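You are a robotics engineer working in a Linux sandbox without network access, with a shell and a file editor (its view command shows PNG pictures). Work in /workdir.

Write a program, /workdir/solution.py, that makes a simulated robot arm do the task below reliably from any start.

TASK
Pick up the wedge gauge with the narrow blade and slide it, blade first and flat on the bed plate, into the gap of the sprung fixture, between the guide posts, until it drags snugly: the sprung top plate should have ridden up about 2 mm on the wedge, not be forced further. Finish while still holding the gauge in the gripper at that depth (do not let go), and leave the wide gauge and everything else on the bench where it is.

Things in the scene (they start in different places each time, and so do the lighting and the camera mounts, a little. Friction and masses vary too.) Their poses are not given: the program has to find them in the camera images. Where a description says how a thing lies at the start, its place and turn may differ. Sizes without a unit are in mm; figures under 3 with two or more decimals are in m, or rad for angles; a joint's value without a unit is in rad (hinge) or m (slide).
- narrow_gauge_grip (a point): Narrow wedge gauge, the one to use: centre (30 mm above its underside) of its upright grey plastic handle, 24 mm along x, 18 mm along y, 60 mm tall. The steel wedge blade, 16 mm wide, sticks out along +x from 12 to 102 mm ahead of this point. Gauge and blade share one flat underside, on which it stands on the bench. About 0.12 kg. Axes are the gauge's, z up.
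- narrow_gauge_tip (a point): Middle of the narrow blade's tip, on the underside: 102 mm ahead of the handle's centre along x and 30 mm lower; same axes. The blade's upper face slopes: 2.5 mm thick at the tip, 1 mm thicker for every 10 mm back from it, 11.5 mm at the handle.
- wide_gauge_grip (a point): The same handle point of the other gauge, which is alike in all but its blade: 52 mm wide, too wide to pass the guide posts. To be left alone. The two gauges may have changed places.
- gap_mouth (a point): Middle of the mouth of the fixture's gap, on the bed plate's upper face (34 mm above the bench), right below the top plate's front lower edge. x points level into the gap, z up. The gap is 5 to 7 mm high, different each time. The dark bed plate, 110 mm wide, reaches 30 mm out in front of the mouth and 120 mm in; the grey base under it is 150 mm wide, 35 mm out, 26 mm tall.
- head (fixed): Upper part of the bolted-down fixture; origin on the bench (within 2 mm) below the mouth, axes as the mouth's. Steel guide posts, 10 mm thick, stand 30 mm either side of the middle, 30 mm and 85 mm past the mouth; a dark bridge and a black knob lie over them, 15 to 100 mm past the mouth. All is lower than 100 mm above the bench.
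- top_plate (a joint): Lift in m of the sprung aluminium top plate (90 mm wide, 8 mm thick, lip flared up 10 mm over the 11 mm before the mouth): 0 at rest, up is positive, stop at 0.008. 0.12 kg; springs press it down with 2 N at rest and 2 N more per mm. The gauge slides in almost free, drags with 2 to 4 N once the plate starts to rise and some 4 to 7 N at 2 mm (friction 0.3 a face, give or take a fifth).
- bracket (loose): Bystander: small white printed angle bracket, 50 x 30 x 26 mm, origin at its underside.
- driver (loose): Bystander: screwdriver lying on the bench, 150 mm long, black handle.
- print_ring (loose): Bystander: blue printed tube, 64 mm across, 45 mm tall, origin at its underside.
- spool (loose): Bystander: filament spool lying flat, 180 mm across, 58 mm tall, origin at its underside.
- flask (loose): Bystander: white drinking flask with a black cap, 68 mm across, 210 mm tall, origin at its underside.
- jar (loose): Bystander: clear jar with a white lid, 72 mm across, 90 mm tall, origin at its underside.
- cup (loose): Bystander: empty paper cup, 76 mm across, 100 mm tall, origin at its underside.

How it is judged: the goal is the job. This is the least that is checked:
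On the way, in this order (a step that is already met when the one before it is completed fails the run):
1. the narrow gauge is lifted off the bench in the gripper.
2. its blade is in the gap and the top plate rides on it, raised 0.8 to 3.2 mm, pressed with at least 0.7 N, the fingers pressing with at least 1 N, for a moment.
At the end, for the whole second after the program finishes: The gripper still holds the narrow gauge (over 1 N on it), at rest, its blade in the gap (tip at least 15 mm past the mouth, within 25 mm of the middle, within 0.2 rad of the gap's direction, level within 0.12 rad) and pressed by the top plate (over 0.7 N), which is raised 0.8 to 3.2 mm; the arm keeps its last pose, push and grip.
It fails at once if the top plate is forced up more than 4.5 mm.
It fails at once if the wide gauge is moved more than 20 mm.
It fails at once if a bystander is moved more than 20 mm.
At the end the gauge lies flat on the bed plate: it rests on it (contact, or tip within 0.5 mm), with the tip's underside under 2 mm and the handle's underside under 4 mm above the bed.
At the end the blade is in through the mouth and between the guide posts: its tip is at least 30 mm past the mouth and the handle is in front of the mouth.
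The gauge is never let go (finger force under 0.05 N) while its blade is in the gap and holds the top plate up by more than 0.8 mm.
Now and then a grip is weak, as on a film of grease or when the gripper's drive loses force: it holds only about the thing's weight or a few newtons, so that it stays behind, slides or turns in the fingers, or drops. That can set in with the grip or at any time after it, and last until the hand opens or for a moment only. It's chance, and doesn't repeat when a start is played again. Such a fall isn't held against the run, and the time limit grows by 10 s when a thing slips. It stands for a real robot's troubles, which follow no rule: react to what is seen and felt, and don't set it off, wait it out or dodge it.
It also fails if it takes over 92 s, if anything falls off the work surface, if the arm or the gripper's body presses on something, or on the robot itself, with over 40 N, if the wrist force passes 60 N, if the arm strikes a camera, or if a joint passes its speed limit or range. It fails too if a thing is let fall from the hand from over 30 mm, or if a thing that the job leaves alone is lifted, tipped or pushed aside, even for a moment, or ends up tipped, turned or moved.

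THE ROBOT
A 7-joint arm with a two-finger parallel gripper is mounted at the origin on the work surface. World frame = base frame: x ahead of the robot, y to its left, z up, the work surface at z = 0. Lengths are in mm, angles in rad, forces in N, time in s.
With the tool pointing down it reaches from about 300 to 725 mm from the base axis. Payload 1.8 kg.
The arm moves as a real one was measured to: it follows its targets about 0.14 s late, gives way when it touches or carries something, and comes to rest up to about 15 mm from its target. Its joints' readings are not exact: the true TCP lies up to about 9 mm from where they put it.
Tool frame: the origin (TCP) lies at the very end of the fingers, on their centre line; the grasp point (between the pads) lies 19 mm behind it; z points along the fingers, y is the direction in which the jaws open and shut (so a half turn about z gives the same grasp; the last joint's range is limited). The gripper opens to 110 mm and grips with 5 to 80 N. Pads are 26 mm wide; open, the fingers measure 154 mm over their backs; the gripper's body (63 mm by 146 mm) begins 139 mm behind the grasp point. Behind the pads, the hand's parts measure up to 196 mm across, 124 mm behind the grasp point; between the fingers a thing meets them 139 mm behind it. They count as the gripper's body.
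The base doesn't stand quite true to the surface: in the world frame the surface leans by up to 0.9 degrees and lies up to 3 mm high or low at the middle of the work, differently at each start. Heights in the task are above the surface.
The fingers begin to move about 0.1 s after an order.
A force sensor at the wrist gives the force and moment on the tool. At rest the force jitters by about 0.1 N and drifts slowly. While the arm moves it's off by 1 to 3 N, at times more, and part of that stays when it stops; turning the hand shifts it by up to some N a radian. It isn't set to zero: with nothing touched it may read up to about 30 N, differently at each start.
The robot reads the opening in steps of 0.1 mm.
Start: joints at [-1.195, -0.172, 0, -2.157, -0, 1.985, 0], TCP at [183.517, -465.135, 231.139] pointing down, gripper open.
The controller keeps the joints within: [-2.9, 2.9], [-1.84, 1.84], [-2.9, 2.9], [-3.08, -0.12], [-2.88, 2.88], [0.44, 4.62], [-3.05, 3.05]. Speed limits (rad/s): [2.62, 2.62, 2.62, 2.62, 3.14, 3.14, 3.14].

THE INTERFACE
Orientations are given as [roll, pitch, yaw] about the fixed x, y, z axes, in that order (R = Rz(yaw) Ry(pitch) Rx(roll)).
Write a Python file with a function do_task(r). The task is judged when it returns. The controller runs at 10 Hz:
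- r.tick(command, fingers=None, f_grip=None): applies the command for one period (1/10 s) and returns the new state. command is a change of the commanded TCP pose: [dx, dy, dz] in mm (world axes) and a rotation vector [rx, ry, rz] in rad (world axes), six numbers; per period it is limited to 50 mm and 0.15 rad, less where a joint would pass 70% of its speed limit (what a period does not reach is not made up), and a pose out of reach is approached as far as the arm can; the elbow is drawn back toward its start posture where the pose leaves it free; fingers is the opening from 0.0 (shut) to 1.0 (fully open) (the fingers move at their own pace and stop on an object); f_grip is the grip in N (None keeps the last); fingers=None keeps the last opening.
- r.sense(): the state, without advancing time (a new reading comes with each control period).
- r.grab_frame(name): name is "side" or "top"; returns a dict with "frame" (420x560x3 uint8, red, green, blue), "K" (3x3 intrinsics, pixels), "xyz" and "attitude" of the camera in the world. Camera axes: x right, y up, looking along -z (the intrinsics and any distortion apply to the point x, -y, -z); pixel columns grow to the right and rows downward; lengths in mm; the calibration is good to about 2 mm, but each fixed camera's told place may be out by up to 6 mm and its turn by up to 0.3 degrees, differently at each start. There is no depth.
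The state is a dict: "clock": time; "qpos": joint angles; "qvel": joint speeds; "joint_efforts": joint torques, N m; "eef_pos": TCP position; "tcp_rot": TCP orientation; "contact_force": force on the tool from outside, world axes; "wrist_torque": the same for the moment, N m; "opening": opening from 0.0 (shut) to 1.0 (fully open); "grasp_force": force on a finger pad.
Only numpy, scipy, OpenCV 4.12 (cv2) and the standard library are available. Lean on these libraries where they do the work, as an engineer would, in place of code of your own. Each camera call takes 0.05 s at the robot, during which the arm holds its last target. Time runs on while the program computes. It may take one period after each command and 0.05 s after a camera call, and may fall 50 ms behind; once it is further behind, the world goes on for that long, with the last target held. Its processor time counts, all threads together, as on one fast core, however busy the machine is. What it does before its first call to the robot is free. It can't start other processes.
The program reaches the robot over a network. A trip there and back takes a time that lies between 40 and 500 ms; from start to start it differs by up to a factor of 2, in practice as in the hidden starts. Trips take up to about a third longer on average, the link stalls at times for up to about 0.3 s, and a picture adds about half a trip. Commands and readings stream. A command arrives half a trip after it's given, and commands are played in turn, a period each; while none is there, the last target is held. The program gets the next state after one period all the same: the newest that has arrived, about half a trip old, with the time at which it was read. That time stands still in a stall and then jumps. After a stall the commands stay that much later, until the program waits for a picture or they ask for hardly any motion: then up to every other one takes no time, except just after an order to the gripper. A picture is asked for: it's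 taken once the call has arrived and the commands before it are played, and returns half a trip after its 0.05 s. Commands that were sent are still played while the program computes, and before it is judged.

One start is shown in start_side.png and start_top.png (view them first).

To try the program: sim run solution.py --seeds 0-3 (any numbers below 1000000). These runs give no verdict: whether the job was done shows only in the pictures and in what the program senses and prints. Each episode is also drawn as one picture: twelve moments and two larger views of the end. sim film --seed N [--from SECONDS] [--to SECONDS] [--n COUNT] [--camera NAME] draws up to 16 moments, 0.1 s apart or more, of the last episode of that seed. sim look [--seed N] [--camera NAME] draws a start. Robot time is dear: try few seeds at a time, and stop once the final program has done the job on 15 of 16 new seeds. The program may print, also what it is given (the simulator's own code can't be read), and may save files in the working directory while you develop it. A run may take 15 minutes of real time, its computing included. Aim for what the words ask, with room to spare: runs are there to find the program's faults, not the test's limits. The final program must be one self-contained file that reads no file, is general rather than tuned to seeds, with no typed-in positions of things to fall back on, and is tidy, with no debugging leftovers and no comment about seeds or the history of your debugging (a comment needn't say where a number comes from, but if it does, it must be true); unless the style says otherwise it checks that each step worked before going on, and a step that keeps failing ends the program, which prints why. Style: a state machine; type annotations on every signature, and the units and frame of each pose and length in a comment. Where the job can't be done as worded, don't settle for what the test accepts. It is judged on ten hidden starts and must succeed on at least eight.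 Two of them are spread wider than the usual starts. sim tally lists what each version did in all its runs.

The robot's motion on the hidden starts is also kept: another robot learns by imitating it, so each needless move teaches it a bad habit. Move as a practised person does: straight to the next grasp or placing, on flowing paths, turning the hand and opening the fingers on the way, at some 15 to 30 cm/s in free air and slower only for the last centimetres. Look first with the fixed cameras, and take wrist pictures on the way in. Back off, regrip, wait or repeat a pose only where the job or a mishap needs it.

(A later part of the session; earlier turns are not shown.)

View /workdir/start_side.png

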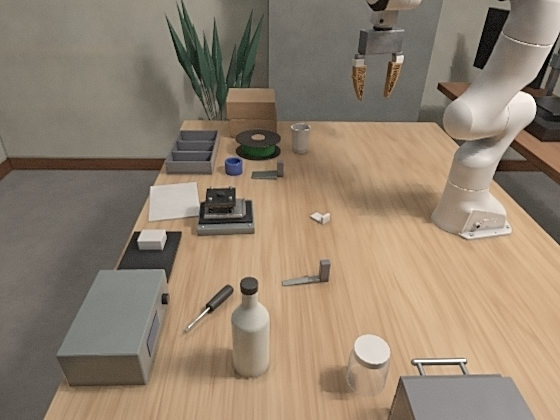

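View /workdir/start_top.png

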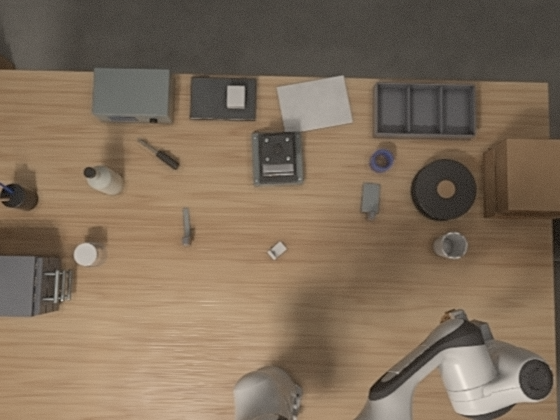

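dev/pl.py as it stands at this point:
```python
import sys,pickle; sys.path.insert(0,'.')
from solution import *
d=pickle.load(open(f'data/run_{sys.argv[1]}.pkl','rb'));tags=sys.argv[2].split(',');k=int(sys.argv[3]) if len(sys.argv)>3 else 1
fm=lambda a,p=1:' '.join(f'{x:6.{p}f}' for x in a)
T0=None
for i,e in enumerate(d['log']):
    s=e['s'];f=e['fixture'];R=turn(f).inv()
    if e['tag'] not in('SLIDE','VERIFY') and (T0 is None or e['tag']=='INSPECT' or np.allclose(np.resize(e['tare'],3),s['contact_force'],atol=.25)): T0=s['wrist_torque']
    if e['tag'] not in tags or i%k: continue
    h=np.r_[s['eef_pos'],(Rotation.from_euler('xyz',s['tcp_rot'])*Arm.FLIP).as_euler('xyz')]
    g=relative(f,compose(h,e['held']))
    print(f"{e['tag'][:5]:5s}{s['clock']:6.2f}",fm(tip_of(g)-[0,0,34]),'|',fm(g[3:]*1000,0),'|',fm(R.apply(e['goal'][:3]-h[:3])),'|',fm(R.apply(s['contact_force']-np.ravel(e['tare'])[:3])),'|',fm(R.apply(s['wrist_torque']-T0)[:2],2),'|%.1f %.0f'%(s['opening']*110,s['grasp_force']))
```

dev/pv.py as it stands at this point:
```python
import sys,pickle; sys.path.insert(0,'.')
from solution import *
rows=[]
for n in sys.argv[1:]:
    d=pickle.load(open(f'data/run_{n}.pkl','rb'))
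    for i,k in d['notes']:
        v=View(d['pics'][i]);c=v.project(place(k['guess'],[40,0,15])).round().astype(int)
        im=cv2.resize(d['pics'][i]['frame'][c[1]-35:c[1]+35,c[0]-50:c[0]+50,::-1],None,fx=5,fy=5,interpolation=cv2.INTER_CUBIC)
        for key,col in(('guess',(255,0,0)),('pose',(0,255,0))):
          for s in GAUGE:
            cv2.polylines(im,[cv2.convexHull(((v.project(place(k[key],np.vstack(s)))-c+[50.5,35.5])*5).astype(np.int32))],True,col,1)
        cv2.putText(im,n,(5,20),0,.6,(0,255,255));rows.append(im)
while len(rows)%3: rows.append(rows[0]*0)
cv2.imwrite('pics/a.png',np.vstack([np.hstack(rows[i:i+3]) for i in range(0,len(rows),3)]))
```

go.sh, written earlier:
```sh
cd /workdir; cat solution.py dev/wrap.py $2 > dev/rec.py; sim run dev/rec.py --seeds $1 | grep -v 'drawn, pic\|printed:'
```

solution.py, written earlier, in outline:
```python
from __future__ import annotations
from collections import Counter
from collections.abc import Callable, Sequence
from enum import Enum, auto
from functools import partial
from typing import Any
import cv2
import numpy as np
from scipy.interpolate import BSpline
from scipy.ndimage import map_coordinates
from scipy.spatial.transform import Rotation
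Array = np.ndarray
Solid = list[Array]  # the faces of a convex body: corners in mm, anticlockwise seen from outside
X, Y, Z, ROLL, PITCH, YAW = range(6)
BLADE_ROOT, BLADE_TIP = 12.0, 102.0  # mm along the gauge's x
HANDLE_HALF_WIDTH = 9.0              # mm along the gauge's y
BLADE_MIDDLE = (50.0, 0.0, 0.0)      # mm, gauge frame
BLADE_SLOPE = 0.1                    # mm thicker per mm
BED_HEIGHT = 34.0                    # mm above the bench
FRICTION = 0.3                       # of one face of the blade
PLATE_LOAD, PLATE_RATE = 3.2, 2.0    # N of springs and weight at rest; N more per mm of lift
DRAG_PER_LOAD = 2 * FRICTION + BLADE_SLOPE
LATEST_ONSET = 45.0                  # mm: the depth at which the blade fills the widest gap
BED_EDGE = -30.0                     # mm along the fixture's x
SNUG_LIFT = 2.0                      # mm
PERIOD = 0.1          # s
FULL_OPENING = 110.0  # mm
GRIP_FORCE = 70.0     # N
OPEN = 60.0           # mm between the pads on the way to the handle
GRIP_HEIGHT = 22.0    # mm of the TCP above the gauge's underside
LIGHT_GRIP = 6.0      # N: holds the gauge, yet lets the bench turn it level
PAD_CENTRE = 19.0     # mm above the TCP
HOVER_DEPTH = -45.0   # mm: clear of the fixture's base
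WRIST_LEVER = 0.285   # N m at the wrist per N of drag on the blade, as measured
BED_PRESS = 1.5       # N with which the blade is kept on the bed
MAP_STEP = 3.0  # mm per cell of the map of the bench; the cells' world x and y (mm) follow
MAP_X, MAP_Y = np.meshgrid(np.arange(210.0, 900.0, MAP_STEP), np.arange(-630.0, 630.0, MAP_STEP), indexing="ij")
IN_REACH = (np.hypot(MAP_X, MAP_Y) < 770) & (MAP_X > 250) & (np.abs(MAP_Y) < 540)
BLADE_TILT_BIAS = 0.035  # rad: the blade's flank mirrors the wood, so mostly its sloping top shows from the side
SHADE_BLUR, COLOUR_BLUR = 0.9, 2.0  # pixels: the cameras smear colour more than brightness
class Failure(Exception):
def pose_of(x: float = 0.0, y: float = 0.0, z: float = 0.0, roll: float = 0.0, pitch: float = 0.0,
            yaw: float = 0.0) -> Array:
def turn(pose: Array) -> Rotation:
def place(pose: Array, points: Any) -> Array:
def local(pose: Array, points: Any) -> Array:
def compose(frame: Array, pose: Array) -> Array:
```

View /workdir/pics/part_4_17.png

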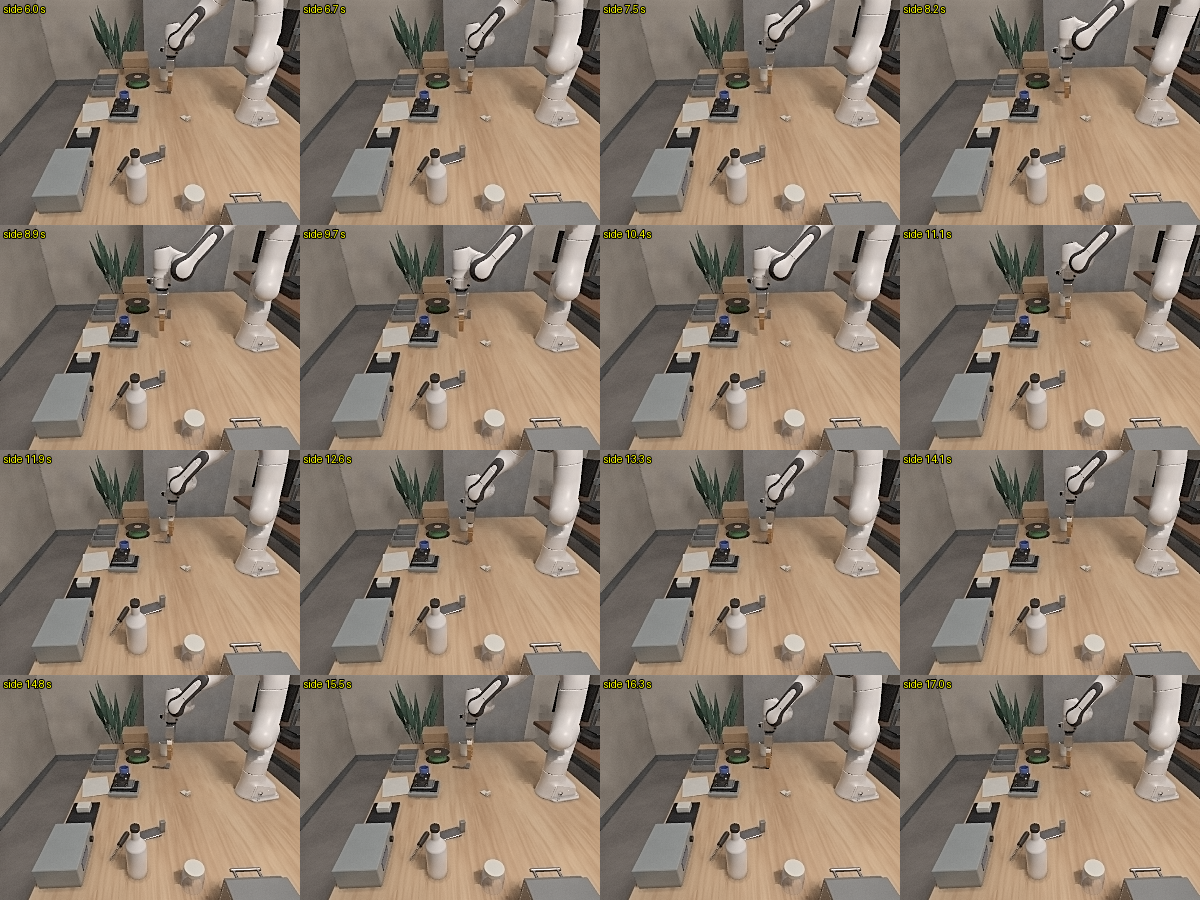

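```bash
cd /workdir && sim run solution.py --seeds 100-103
```

```text
seed 100: ran (20.24 s, 1.28 s of it while the program computed)
  peaks (forces smoothed over 0.04 s; joint_speed as a share of its limit): {'wrist_N': 7.6, 'joint_speed': 0.3}
  printed:
    Snug: plate lift 1.9 mm, drag 7.0 N, hand at depth 63 mm
seed 101: ran (22.06 s, 1.22 s of it while the program computed)
  peaks (forces smoothed over 0.04 s; joint_speed as a share of its limit): {'wrist_N': 6.3, 'joint_speed': 0.33}
  printed:
    Snug: plate lift 1.8 mm, drag 5.1 N, hand at depth 61 mm
seed 102: ran (20.94 s, 1.27 s of it while the program computed)
  peaks (forces smoothed over 0.04 s; joint_speed as a share of its limit): {'wrist_N': 6.83, 'joint_speed': 0.31}
  printed:
    Snug: plate lift 2.1 mm, drag 5.8 N, hand at depth 63 mm
seed 103: ran (23.04 s, 1.16 s of it while the program computed)
  peaks (forces smoothed over 0.04 s; joint_speed as a share of its limit): {'wrist_N': 6.66, 'joint_speed': 0.35}
  printed:
    Snug: plate lift 1.9 mm, drag 5.6 N, hand at depth 50 mm
seed 100 drawn, picture: /workdir/pics/film_54_100.png
seed 101 drawn, picture: /workdir/pics/film_54_101.png
seed 102 drawn, picture: /workdir/pics/film_54_102.png
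seed 103 drawn, picture: /workdir/pics/film_54_103.png
4 run
```

View /workdir/pics/film_54_100.png

View /workdir/pics/film_54_103.png

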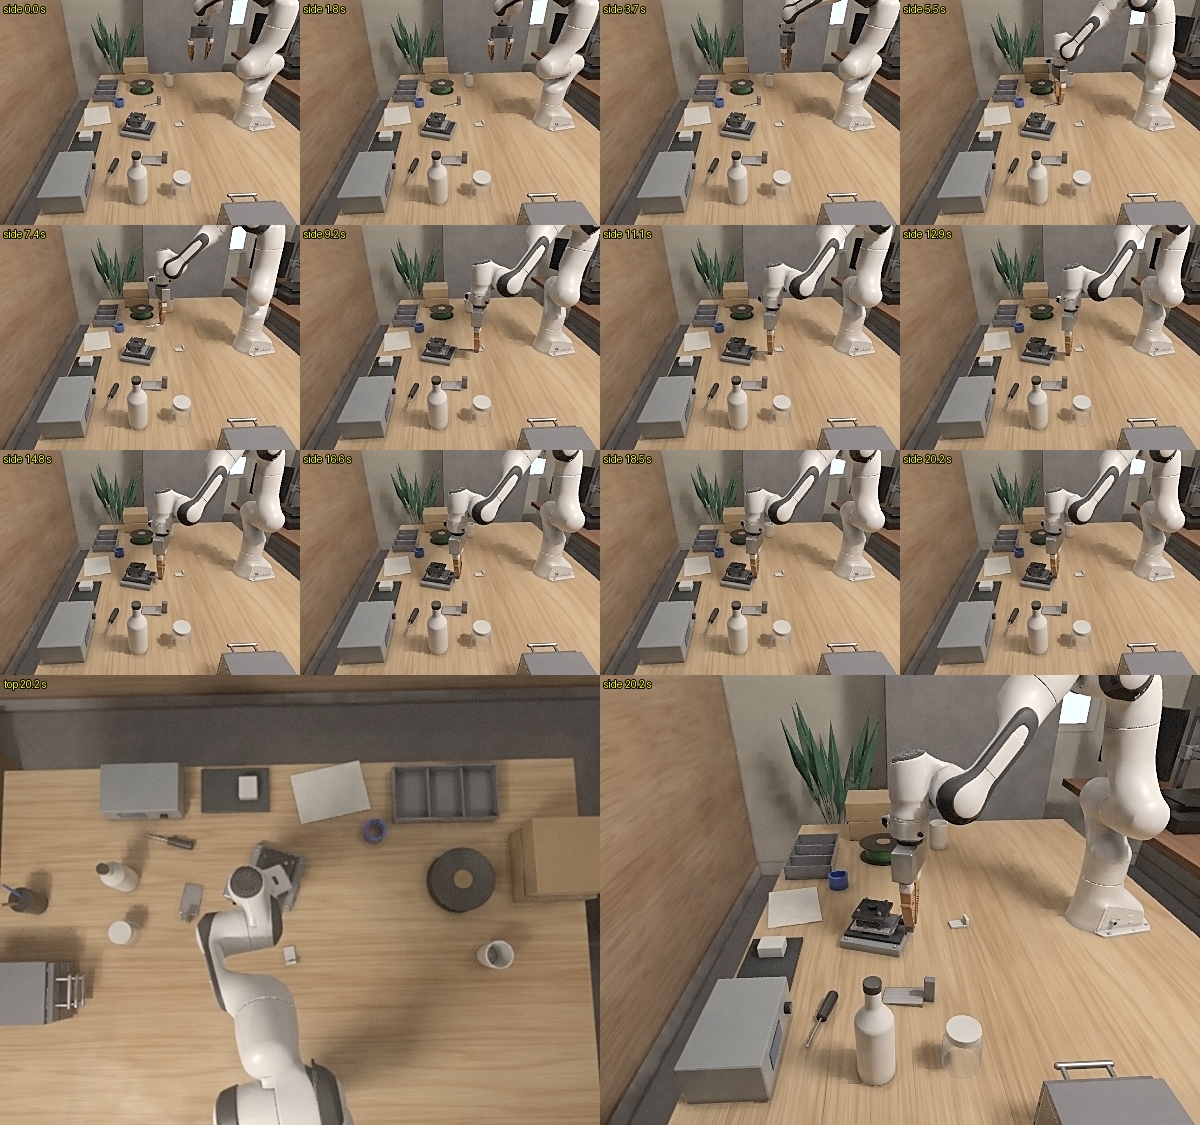

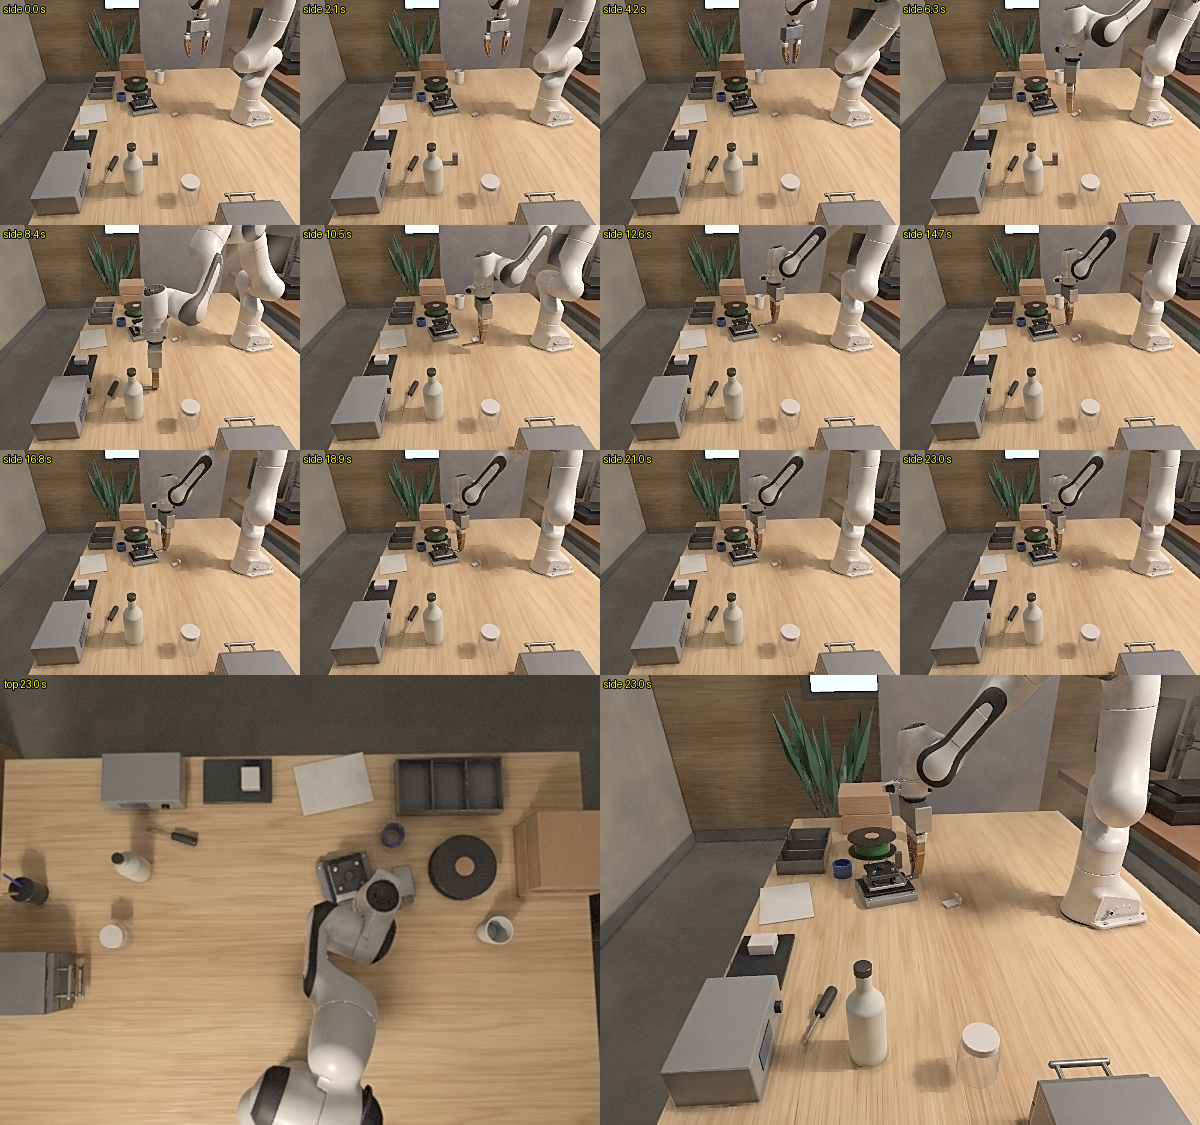

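```bash
cd /workdir && sim run solution.py --seeds 104-107 | grep -v drawn; sim tally | tail -2
```

```text
seed 104: ran (19.57 s, 1.13 s of it while the program computed)
  peaks (forces smoothed over 0.04 s; joint_speed as a share of its limit): {'wrist_N': 6.03, 'joint_speed': 0.32}
  printed:
    Snug: plate lift 2.1 mm, drag 4.7 N, hand at depth 61 mm
seed 105: ran (19.12 s, 1.32 s of it while the program computed)
  peaks (forces smoothed over 0.04 s; joint_speed as a share of its limit): {'wrist_N': 6.56, 'joint_speed': 0.2}
  printed:
    Snug: plate lift 2.1 mm, drag 5.6 N, hand at depth 64 mm
seed 106: ran (19.91 s, 0.82 s of it while the program computed)
  peaks (forces smoothed over 0.04 s; joint_speed as a share of its limit): {'wrist_N': 6.49, 'joint_speed': 0.27}
  printed:
    Snug: plate lift 1.7 mm, drag 5.3 N, hand at depth 50 mm
seed 107: ran (21.27 s, 1.29 s of it while the program computed)
  peaks (forces smoothed over 0.04 s; joint_speed as a share of its limit): {'wrist_N': 6.82, 'joint_speed': 0.31}
  printed:
    Snug: plate lift 2.0 mm, drag 5.9 N, hand at depth 51 mm
4 run
version 19, dev/rec.py: 1 runs, on seeds 11; peak wrist force 7 N, highest fall 0 mm, largest shift of a thing to be left alone 0 mm
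version 20, solution.py as it stands: 8 runs, on seeds 100-107; peak wrist force 8 N, highest fall 0 mm, largest shift of a thing to be left alone 0 mm
```

```bash
cd /workdir && sim run solution.py --seeds 108-111 | grep -v drawn; sim tally | tail -1
```

```text
seed 108: ran (20.55 s, 0.78 s of it while the program computed)
  peaks (forces smoothed over 0.04 s; joint_speed as a share of its limit): {'wrist_N': 8.38, 'joint_speed': 0.31}
  printed:
    Snug: plate lift 2.0 mm, drag 4.7 N, hand at depth 54 mm
seed 109: ran (19.56 s, 1.24 s of it while the program computed)
  peaks (forces smoothed over 0.04 s; joint_speed as a share of its limit): {'wrist_N': 8.44, 'joint_speed': 0.26}
  printed:
    Snug: plate lift 1.9 mm, drag 7.5 N, hand at depth 44 mm
seed 110: ran (70.97 s, 1.2 s of it while the program computed)
  peaks (forces smoothed over 0.04 s; joint_speed as a share of its limit): {'wrist_N': 13.91, 'joint_speed': 0.28}
  printed:
    16.8 s: the blade is jammed; next BACK_OFF
    28.6 s: the blade is jammed; next BACK_OFF
    40.4 s: the blade is jammed; next BACK_OFF
    52.2 s: the blade is jammed; next BACK_OFF
    64.0 s: the blade is jammed; next BACK_OFF
    Stopped: REACH was tried 5 times and the job is still not done
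seed 111: ran (19.94 s, 1.1 s of it while the program computed)
  peaks (forces smoothed over 0.04 s; joint_speed as a share of its limit): {'wrist_N': 8.12, 'joint_speed': 0.29}
  printed:
    Snug: plate lift 2.0 mm, drag 4.4 N, hand at depth 59 mm
4 run
version 20, solution.py as it stands: 12 runs, on seeds 100-111; peak wrist force 14 N, highest fall 2 mm, largest shift of a thing to be left alone 0 mm
```

View /workdir/pics/film_56_110.png

```bash
cd /workdir && ls pics | grep 110; echo 'Job.TRIES=1' > dev/once.py; bash dev/go.sh 110 dev/once.py
```

```text
The path /workdir/pics/film_56_110.png does not exist. Please provide a valid path.
```

```text
film_62_110.png
seed 110: ran (23.75 s, 1.11 s of it while the program computed)
  peaks (forces smoothed over 0.04 s; joint_speed as a share of its limit): {'wrist_N': 13.88, 'joint_speed': 0.28}
      clarity 0.84 16.8 s: the blade is jammed; next BACK_OFF
      clarity 0.75 Stopped: REACH was tried 1 times and the job is still not done
    log 583807 lag 8.1 end [-96.91   -1.324 101.154  -0.     -0.031   0.012] [0.2 0.1 1. ]
1 run
```

View /workdir/pics/film_62_110.png

```bash
cd /workdir && python dev/pl.py 583807 LAND,SLIDE,BACK_OFF | cut -c1-170; python dev/pv.py 583807
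```

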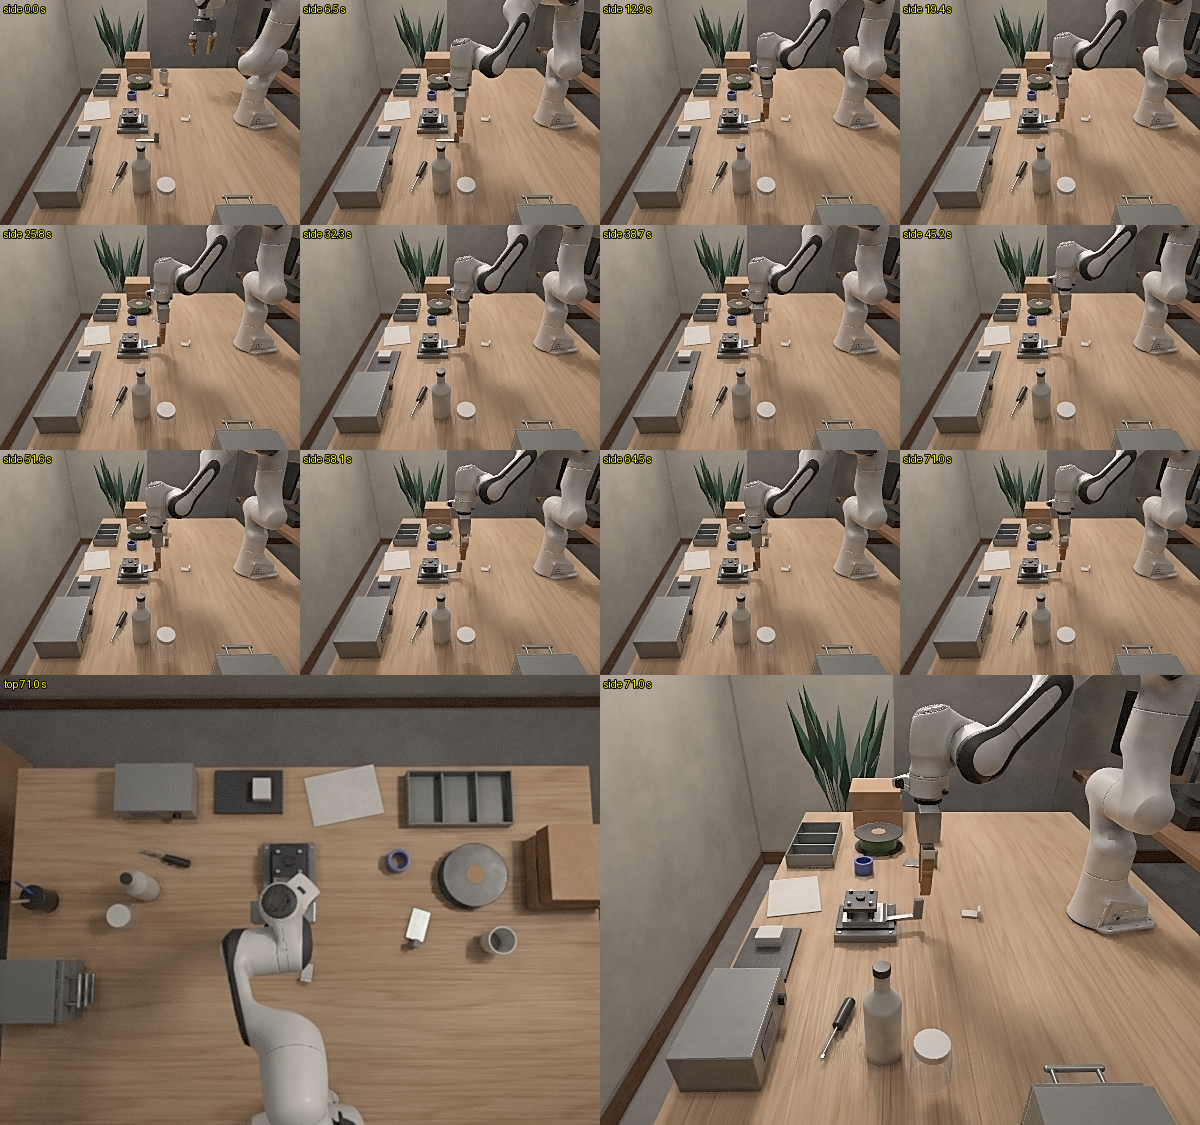

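```text
LAND   9.98  -46.8  -11.9   14.5 |     -3      9    -11 |    3.9   -2.5    0.6 |    0.2   -0.2   -0.2 |   0.00   0.00 |15.4 69
LAND  10.08  -46.8  -11.9   14.5 |     -3      9    -11 |    7.4   -0.9   -1.4 |    0.1    0.0   -0.0 |   0.00   0.00 |15.4 69
LAND  10.18  -46.8  -11.9   14.5 |     -3      9    -11 |   10.9    0.5   -3.3 |   -0.1   -0.0    0.1 |   0.00   0.00 |15.4 69
LAND  10.28  -46.8  -11.9   14.5 |     -3      9    -11 |   14.4    1.6   -4.7 |    0.2    0.2   -0.1 |   0.00   0.00 |15.4 69
LAND  10.36  -46.8  -11.9   14.5 |     -3      9    -11 |   17.9    2.6   -5.8 |    0.1    0.1   -0.1 |   0.00   0.00 |15.4 69
LAND  10.46  -46.7  -11.9   14.5 |     -3      9    -11 |   21.4    3.5   -6.5 |   -0.3   -0.1   -0.0 |  -0.01   0.03 |15.4 69
LAND  10.60  -45.1  -11.7   14.0 |     -2      5    -10 |   23.3    4.0   -6.3 |   -0.6    0.1    0.4 |   0.00   0.01 |15.4 69
LAND  10.71  -43.7  -11.4   12.2 |     -2      3    -10 |   25.5    4.5   -4.7 |    0.1   -0.0   -0.4 |  -0.01   0.04 |15.4 69
LAND  10.81  -42.1  -11.2   10.3 |     -2      3    -10 |   26.6    4.7   -3.5 |   -0.5   -0.3    0.2 |  -0.01   0.04 |15.4 69
LAND  10.85  -41.1  -11.0    9.6 |     -2      3     -9 |   27.2    4.9   -3.5 |   -0.7   -0.0    0.1 |  -0.01   0.05 |15.4 69
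LAND  10.93  -38.6  -10.6    8.6 |     -1      3     -9 |   26.4    5.1   -3.2 |   -0.3   -0.9    0.7 |  -0.01   0.03 |15.4 69
LAND  11.03  -35.0  -10.1    7.8 |     -1      2     -9 |   24.7    5.3   -3.0 |    0.7   -0.5    0.3 |  -0.00   0.02 |15.4 69
LAND  11.20  -28.7   -9.2    6.9 |      0      2     -8 |   20.1    5.1   -2.7 |    0.1    0.4   -0.2 |  -0.01   0.01 |15.4 69
LAND  11.28  -26.2   -8.8    6.4 |      0      2     -8 |   18.8    5.4   -3.0 |    0.1    0.2    0.1 |   0.00   0.00 |15.4 69
LAND  11.38  -23.4   -8.4    5.6 |      1      2     -8 |   16.2    5.5   -2.9 |    0.1    0.4   -0.0 |  -0.01   0.00 |15.4 69
LAND  11.38  -23.2   -8.3    5.6 |      1      3     -8 |   16.4    6.0   -3.6 |    0.0    0.5   -0.3 |   0.00   0.00 |15.4 69
LAND  11.57  -19.8   -7.6    3.8 |      1      4     -7 |   13.4    5.8   -2.7 |    0.4   -0.1   -0.5 |  -0.01   0.02 |15.4 69
LAND  11.62  -18.8   -7.1    3.3 |      1      5     -7 |   13.4    5.9   -3.0 |    0.2   -0.4   -0.6 |  -0.01   0.01 |15.4 69
LAND  11.72  -17.2   -6.3    2.6 |      1      5     -6 |   12.1    5.5   -3.0 |    0.3   -0.4   -0.2 |  -0.01   0.01 |15.4 69
LAND  11.88  -15.3   -5.0    1.5 |      2      5     -4 |   10.6    4.7   -2.7 |    0.5    0.1   -0.1 |   0.00  -0.00 |15.4 69
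LAND  11.97  -14.7   -4.3    0.8 |      2      6     -3 |   10.4    4.4   -2.7 |   -0.2   -0.1   -0.3 |  -0.01   0.00 |15.4 69
LAND  12.03  -14.4   -3.8    0.3 |      2      6     -2 |   10.3    4.2   -2.9 |   -0.3   -0.5    0.2 |   0.00   0.01 |15.4 69
LAND  12.13  -14.1   -3.2   -0.4 |      2      6     -1 |   10.3    3.7   -2.9 |   -0.4    0.2    0.1 |  -0.00   0.02 |15.4 69
LAND  12.27  -13.4   -2.3   -1.1 |      2      6      0 |    9.8    3.2   -2.8 |    0.0   -0.4    0.9 |  -0.02   0.02 |15.4 69
LAND  12.34  -12.7   -1.8   -1.3 |      2      5      1 |    9.4    2.9   -3.3 |   -0.1   -0.0    0.5 |  -0.03   0.01 |15.4 69
LAND  12.44  -11.9   -1.4   -1.2 |      2      4      1 |    8.7    2.5   -3.9 |   -0.1   -0.0    0.7 |  -0.04   0.00 |15.4 69
LAND  12.57  -11.2   -0.9   -1.4 |      2      3      2 |    8.2    2.2   -4.4 |   -0.0   -0.2    1.4 |  -0.05   0.03 |15.4 69
LAND  12.67  -10.8   -0.6   -1.4 |      3      2      3 |    7.8    2.0   -5.0 |   -0.4   -0.3    1.3 |  -0.05   0.06 |15.4 69
SLIDE 12.76  -10.3    1.2   -0.4 |      3      2      3 |    7.4    1.8   -5.6 |   -0.3   -0.3    1.6 |  -0.06   0.06 |15.4 69
SLIDE 12.86   -9.9    1.5   -0.5 |      3      1      3 |    9.4    1.4   -4.2 |   -0.5   -0.1    2.2 |  -0.05   0.08 |15.4 69
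SLIDE 12.94   -9.5    1.7   -0.5 |      3     -0      3 |   11.5    1.0   -3.3 |   -0.4   -0.2    2.3 |  -0.06   0.08 |15.4 69
SLIDE 13.04   -9.2    1.8   -0.6 |      3     -1      4 |   13.6    0.7   -2.5 |   -0.6   -0.4    2.8 |  -0.06   0.10 |15.4 69
SLIDE 13.16   -8.8    2.0   -0.7 |      3     -2      4 |   15.6    0.4   -1.9 |   -0.8   -0.3    3.3 |  -0.06   0.11 |15.4 69
SLIDE 13.26   -8.6    2.1   -0.8 |      3     -2      4 |   17.8    0.2   -1.5 |   -0.9   -0.6    3.5 |  -0.06   0.14 |15.4 69
SLIDE 13.33   -8.4    2.1   -0.8 |      3     -3      4 |   20.0    0.1   -1.2 |   -1.2   -0.2    3.6 |  -0.06   0.15 |15.4 69
SLIDE 13.43   -7.7    2.2   -0.6 |      3     -3      4 |   21.8   -0.1   -1.3 |   -0.8   -0.0    3.0 |  -0.02   0.15 |15.4 69
SLIDE 13.58   -4.9    2.3   -0.3 |      4     -5      3 |   21.4   -0.4   -1.5 |   -0.7    0.6    2.1 |  -0.00   0.13 |15.4 69
SLIDE 13.71   -1.3    2.3   -0.1 |      4     -6      3 |   20.2   -0.5   -1.8 |   -0.8   -0.3    2.0 |  -0.00   0.11 |15.4 69
SLIDE 13.81    1.8    2.2   -0.0 |      4     -8      2 |   19.6   -0.7   -2.0 |   -0.6   -0.2    2.2 |  -0.00   0.12 |15.4 69
SLIDE 13.89    4.4    2.2    0.1 |      5     -9      1 |   19.4   -0.8   -2.1 |   -0.7    0.0    2.4 |  -0.00   0.13 |15.4 69
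SLIDE 13.99    7.3    2.2    0.2 |      5    -10      0 |   17.9   -1.0   -2.0 |   -0.7   -0.1    2.3 |   0.01   0.14 |15.4 69
SLIDE 14.07    9.5    2.1    0.3 |      5    -10     -0 |   17.2   -1.2   -1.8 |   -0.3   -0.3    1.9 |  -0.01   0.14 |15.4 69
SLIDE 14.13   10.9    2.1    0.4 |      5    -10     -0 |   17.1   -1.4   -1.7 |   -0.6   -0.2    1.6 |   0.00   0.15 |15.4 69
SLIDE 14.28   14.2    2.1    0.4 |      5     -9     -1 |   15.2   -1.6   -1.7 |   -0.7   -0.3    2.4 |   0.00   0.19 |15.4 69
SLIDE 14.38   16.6    2.0    0.5 |      6     -9     -2 |   14.2   -1.8   -1.8 |   -1.3   -0.0    2.8 |   0.00   0.20 |15.4 69
SLIDE 14.43   17.9    2.0    0.5 |      6     -9     -2 |   14.2   -1.9   -1.6 |   -1.1   -0.0    2.8 |   0.01   0.19 |15.4 69
SLIDE 14.53   20.1    2.0    0.5 |      6     -8     -3 |   13.5   -2.1   -1.6 |   -0.6   -0.2    3.0 |   0.01   0.20 |15.4 69
SLIDE 14.65   22.0    1.9    0.6 |      6     -6     -3 |   12.9   -2.2   -1.6 |   -0.4    0.5    2.9 |   0.00   0.20 |15.4 69
SLIDE 14.75   23.4    1.8    0.6 |      5     -5     -3 |   12.9   -2.3   -1.7 |   -0.8   -0.1    2.8 |   0.00   0.25 |15.4 69
SLIDE 14.88   24.5    1.8    0.5 |      5     -2     -4 |   13.2   -2.4   -1.8 |   -1.3   -0.1    3.1 |   0.01   0.33 |15.4 69
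SLIDE 14.99   25.4    1.7    0.4 |      5      1     -4 |   13.6   -2.6   -1.9 |   -1.8    0.1    3.4 |   0.01   0.43 |15.4 69
SLIDE 15.09   25.6    1.6    0.3 |      5      4     -4 |   14.7   -2.7   -1.8 |   -3.0    0.1    4.2 |   0.04   0.66 |15.4 69
SLIDE 15.19   25.6    1.6    0.0 |      4      7     -4 |   16.1   -2.8   -1.7 |   -3.2    0.2    4.3 |   0.03   0.81 |15.4 69
SLIDE 15.29   25.6    1.5   -0.2 |      4     10     -4 |   17.4   -2.8   -1.4 |   -3.8    0.1    4.3 |   0.01   0.90 |15.4 69
SLIDE 15.39   25.5    1.4   -0.3 |      4     13     -5 |   18.8   -2.9   -1.2 |   -4.3   -0.5    4.2 |   0.04   1.05 |15.4 69
SLIDE 15.49   25.5    1.4   -0.3 |      4     15     -4 |   20.1   -3.0   -1.0 |   -4.6   -0.2    4.9 |   0.03   1.19 |15.4 69
SLIDE 15.53   25.5    1.4   -0.3 |      4     16     -4 |   21.5   -3.1   -0.8 |   -5.0   -0.1    4.9 |   0.02   1.24 |15.4 69
SLIDE 15.62   25.5    1.3   -0.4 |      3     19     -4 |   22.9   -3.1   -0.6 |   -5.4   -0.1    5.0 |   0.05   1.38 |15.4 69
SLIDE 15.80   25.5    1.3   -0.4 |      3     23     -3 |   24.1   -3.1   -0.7 |   -6.2    0.2    5.2 |   0.05   1.65 |15.4 69
SLIDE 15.90   25.6    1.2   -0.3 |      3     25     -3 |   25.4   -3.1   -0.6 |   -6.6    0.4    5.4 |   0.05   1.79 |15.4 69
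SLIDE 15.96   25.6    1.2   -0.3 |      3     26     -3 |   26.8   -3.1   -0.4 |   -6.9   -0.2    5.5 |   0.05   1.88 |15.4 69
SLIDE 16.06   25.6    1.1   -0.3 |      3     28     -2 |   28.1   -3.1   -0.2 |   -7.4   -0.3    5.8 |   0.05   2.01 |15.4 69
SLIDE 16.18   25.7    1.0   -0.2 |      2     30     -1 |   29.4   -3.1   -0.1 |   -7.7   -0.3    5.8 |   0.04   2.20 |15.4 69
SLIDE 16.27   25.7    1.0   -0.2 |      2     31     -1 |   30.7   -3.0    0.2 |   -8.2   -0.1    5.9 |   0.04   2.32 |15.4 70
SLIDE 16.32   25.8    1.0   -0.2 |      2     32     -1 |   32.1   -3.1    0.6 |   -8.3    0.1    6.1 |   0.05   2.37 |15.4 70
SLIDE 16.42   25.8    0.9   -0.1 |      2     33     -0 |   33.4   -3.0    0.9 |   -8.6    0.1    6.0 |   0.05   2.52 |15.4 70
SLIDE 16.60   25.9    0.8   -0.1 |      2     36      1 |   34.6   -2.9    1.1 |   -9.5   -0.2    6.2 |   0.05   2.75 |15.4 70
SLIDE 16.66   25.9    0.8   -0.0 |      1     36      1 |   36.0   -2.9    1.4 |   -9.6   -0.5    6.4 |   0.05   2.83 |15.4 70
SLIDE 16.76   26.0    0.7    0.0 |      1     37      1 |   37.3   -2.8    1.8 |  -10.0   -0.2    6.5 |   0.05   2.96 |15.4 70
BACK_ 16.89   26.1    0.6    0.1 |      1     38      2 |   38.6   -2.7    2.0 |  -10.6   -0.1    6.4 |   0.05   3.15 |15.4 70
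BACK_ 16.99   26.2    0.6    0.2 |      1     39      2 |   35.5   -2.6    2.4 |  -11.1    0.1    6.5 |   0.04   3.29 |15.4 70
BACK_ 17.04   26.2    0.5    0.2 |      0     39      2 |   32.4   -2.6    2.8 |  -11.1   -0.1    6.2 |   0.04   3.35 |15.4 70
BACK_ 17.14   26.3    0.5    0.3 |      0     40      3 |   29.3   -2.5    3.1 |  -11.7   -0.2    6.3 |   0.05   3.48 |15.4 70
BACK_ 17.29   26.4    0.4    0.4 |     -0     41      3 |   26.2   -2.4    3.3 |  -12.3   -0.2    6.3 |   0.04   3.71 |15.4 70
BACK_ 17.39   26.4    0.3    0.5 |     -0     41      3 |   23.1   -2.3    3.7 |  -12.6   -0.5    6.5 |   0.06   3.83 |15.4 70
BACK_ 17.49   26.5    0.3    0.5 |     -1     42      3 |   20.1   -2.2    4.0 |  -12.3   -0.4    6.7 |   0.06   3.86 |15.4 70
BACK_ 17.58   26.5    0.3    0.5 |     -1     42      4 |   17.1   -2.2    4.5 |  -12.7   -0.4    6.2 |   0.04   3.82 |15.4 70
BACK_ 17.68   26.5    0.3    0.6 |     -1     42      4 |   14.1   -2.2    5.1 |  -12.4   -0.4    6.2 |   0.00   3.84 |15.4 70
BACK_ 17.79   26.3    0.4    0.4 |     -1     42      5 |   11.2   -2.2    5.5 |  -11.3   -0.2    5.8 |   0.03   3.38 |15.4 70
BACK_ 17.89   26.3    0.5    0.3 |     -2     42      5 |    8.3   -2.2    6.1 |  -10.9   -0.5    6.5 |   0.00   3.25 |15.4 70
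BACK_ 17.96   26.1    0.5   -0.0 |     -2     41      6 |    5.5   -2.2    6.9 |  -11.2   -0.4    7.2 |  -0.02   3.27 |15.4 70
BACK_ 18.06   26.1    0.5   -0.2 |     -2     38      6 |    2.6   -2.2    7.9 |  -10.6   -0.5    7.0 |  -0.00   3.02 |15.4 70
BACK_ 18.14   26.2    0.6    0.2 |     -2     33      6 |   -0.4   -2.2    8.7 |   -9.0   -0.2    5.3 |  -0.00   2.65 |15.4 70
BACK_ 18.19   26.3    0.6    0.4 |     -2     30      7 |   -3.4   -2.2    9.5 |   -8.7   -0.5    4.7 |  -0.01   2.45 |15.4 70
BACK_ 18.29   26.3    0.7    0.4 |     -1     22      7 |   -6.3   -2.2   10.4 |   -7.1   -0.4    4.6 |   0.00   2.09 |15.4 70
BACK_ 18.50   26.5    0.9    0.8 |     -0      7      8 |   -9.0   -2.3   11.6 |   -4.3   -0.3    1.7 |   0.00   1.32 |15.4 69
BACK_ 18.52   26.5    1.0    0.8 |     -0      6      9 |  -12.0   -2.3   11.9 |   -4.1   -0.2    1.7 |   0.02   1.26 |15.4 69
BACK_ 18.62   26.5    1.1    1.0 |      0     -1      9 |  -14.9   -2.4   11.8 |   -2.4    0.1    0.9 |   0.02   0.95 |15.4 69
BACK_ 18.80   26.6    1.3    1.8 |      1    -13      9 |  -17.7   -2.6   12.0 |    0.3    0.2   -1.6 |   0.02   0.30 |15.4 69
BACK_ 18.89   26.5    1.3    2.1 |      1    -19     10 |  -18.5   -2.6   11.9 |    1.4    0.1   -2.9 |   0.04  -0.02 |15.4 69
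BACK_ 18.98   26.0    1.4    2.2 |      2    -24     10 |  -18.9   -2.6   11.5 |    1.2   -0.3   -2.4 |   0.02  -0.10 |15.4 69
BACK_ 19.07   24.4    1.2    2.2 |      2    -26     10 |  -18.3   -2.5   11.3 |    1.5   -0.1   -2.6 |   0.00  -0.05 |15.4 69
BACK_ 19.09   24.0    1.2    2.2 |      2    -26     10 |  -18.9   -2.5   11.4 |    1.4   -0.4   -3.1 |  -0.00  -0.03 |15.4 69
BACK_ 19.19   20.6    1.0    2.1 |      2    -25     10 |  -16.5   -2.3   11.7 |    0.5    0.4   -2.4 |  -0.01   0.15 |15.4 69
BACK_ 19.36   14.7    0.8    2.5 |      1    -23     11 |  -11.6   -2.0   11.2 |    1.0    0.3   -1.7 |  -0.02   0.16 |15.4 69
```

View /workdir/pics/a.png

```bash
cd /workdir && cat dev/pv.py; cat > dev/t18.py <<'E'
import sys,pickle; sys.path.insert(0,'.')
from solution import *
np.set_printoptions(suppress=True,precision=3)
d=pickle.load(open(f'data/run_{sys.argv[1]}.pkl','rb'))
top,side=View(d['pics'][0]),View(d['pics'][1])
f=find_fixture(top);g=find_gauge(top,f);fs=refine(side,FIXTURE,f,[X,Y,YAW],rounds=12)
print(f,g,fs,d['log'][0]['fixture'],d['log'][-1]['fixture'],sep='\n')
def ov(v,pose,draw=True):
    c=v.project(place(pose,np.array([30,0,40.]))).astype(int);k=6;r=50
    im=cv2.resize(v.rgb[c[1]-r:c[1]+r,c[0]-r:c[0]+r].astype(np.uint8),None,fx=k,fy=k,interpolation=cv2.INTER_CUBIC)
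    if draw:
      for F in Sketch.visible_faces(FIXTURE,local(pose,v.centre)):
        cv2.polylines(im,[((v.project(place(pose,F))-c+r+.5)*k).astype(np.int32)],True,(0,255,0),1)
    return im
cv2.imwrite('pics/b.png',np.vstack([np.hstack([ov(top,f,0),ov(top,f)]),np.hstack([ov(side,fs,0),ov(side,fs)])])[...,::-1])
E
python dev/t18.py 583807
```

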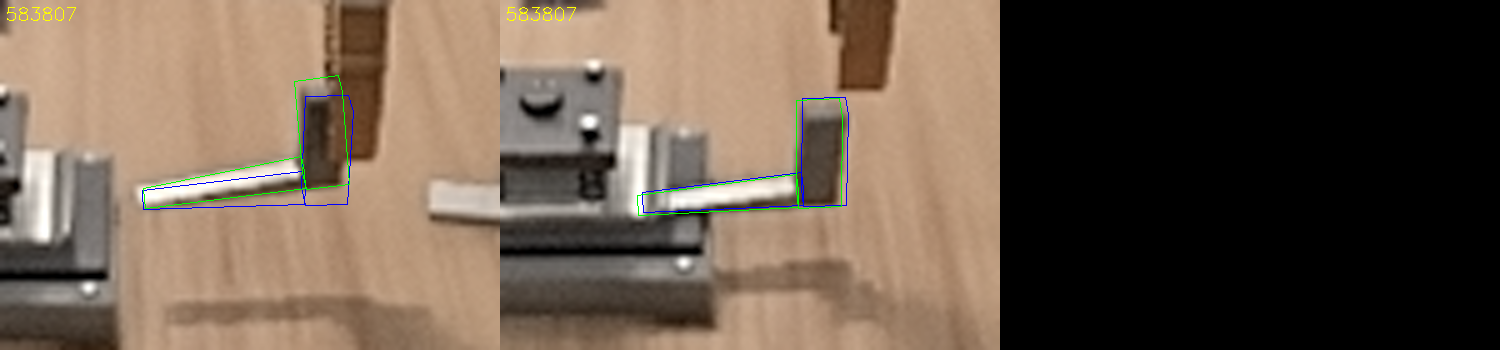

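```text
import sys,pickle; sys.path.insert(0,'.')
from solution import *
rows=[]
for n in sys.argv[1:]:
    d=pickle.load(open(f'data/run_{n}.pkl','rb'))
    for i,k in d['notes']:
        v=View(d['pics'][i]);c=v.project(place(k['guess'],[40,0,15])).round().astype(int)
        im=cv2.resize(d['pics'][i]['frame'][c[1]-35:c[1]+35,c[0]-50:c[0]+50,::-1],None,fx=5,fy=5,interpolation=cv2.INTER_CUBIC)
        for key,col in(('guess',(255,0,0)),('pose',(0,255,0))):
          for s in GAUGE:
            cv2.polylines(im,[cv2.convexHull(((v.project(place(k[key],np.vstack(s)))-c+[50.5,35.5])*5).astype(np.int32))],True,col,1)
        cv2.putText(im,n,(5,20),0,.6,(0,255,255));rows.append(im)
while len(rows)%3: rows.append(rows[0]*0)
cv2.imwrite('pics/a.png',np.vstack([np.hstack(rows[i:i+3]) for i in range(0,len(rows),3)]))
[577.339  40.903   0.      0.      0.     -0.003]
[500.098 179.12    0.      0.      0.     -0.15 ]
[587.061  32.385   0.      0.      0.      0.026]
[582.2    38.347   0.      0.      0.     -0.003]
[579.707  50.018  -1.053   0.      0.     -0.003]
```

View /workdir/pics/b.png

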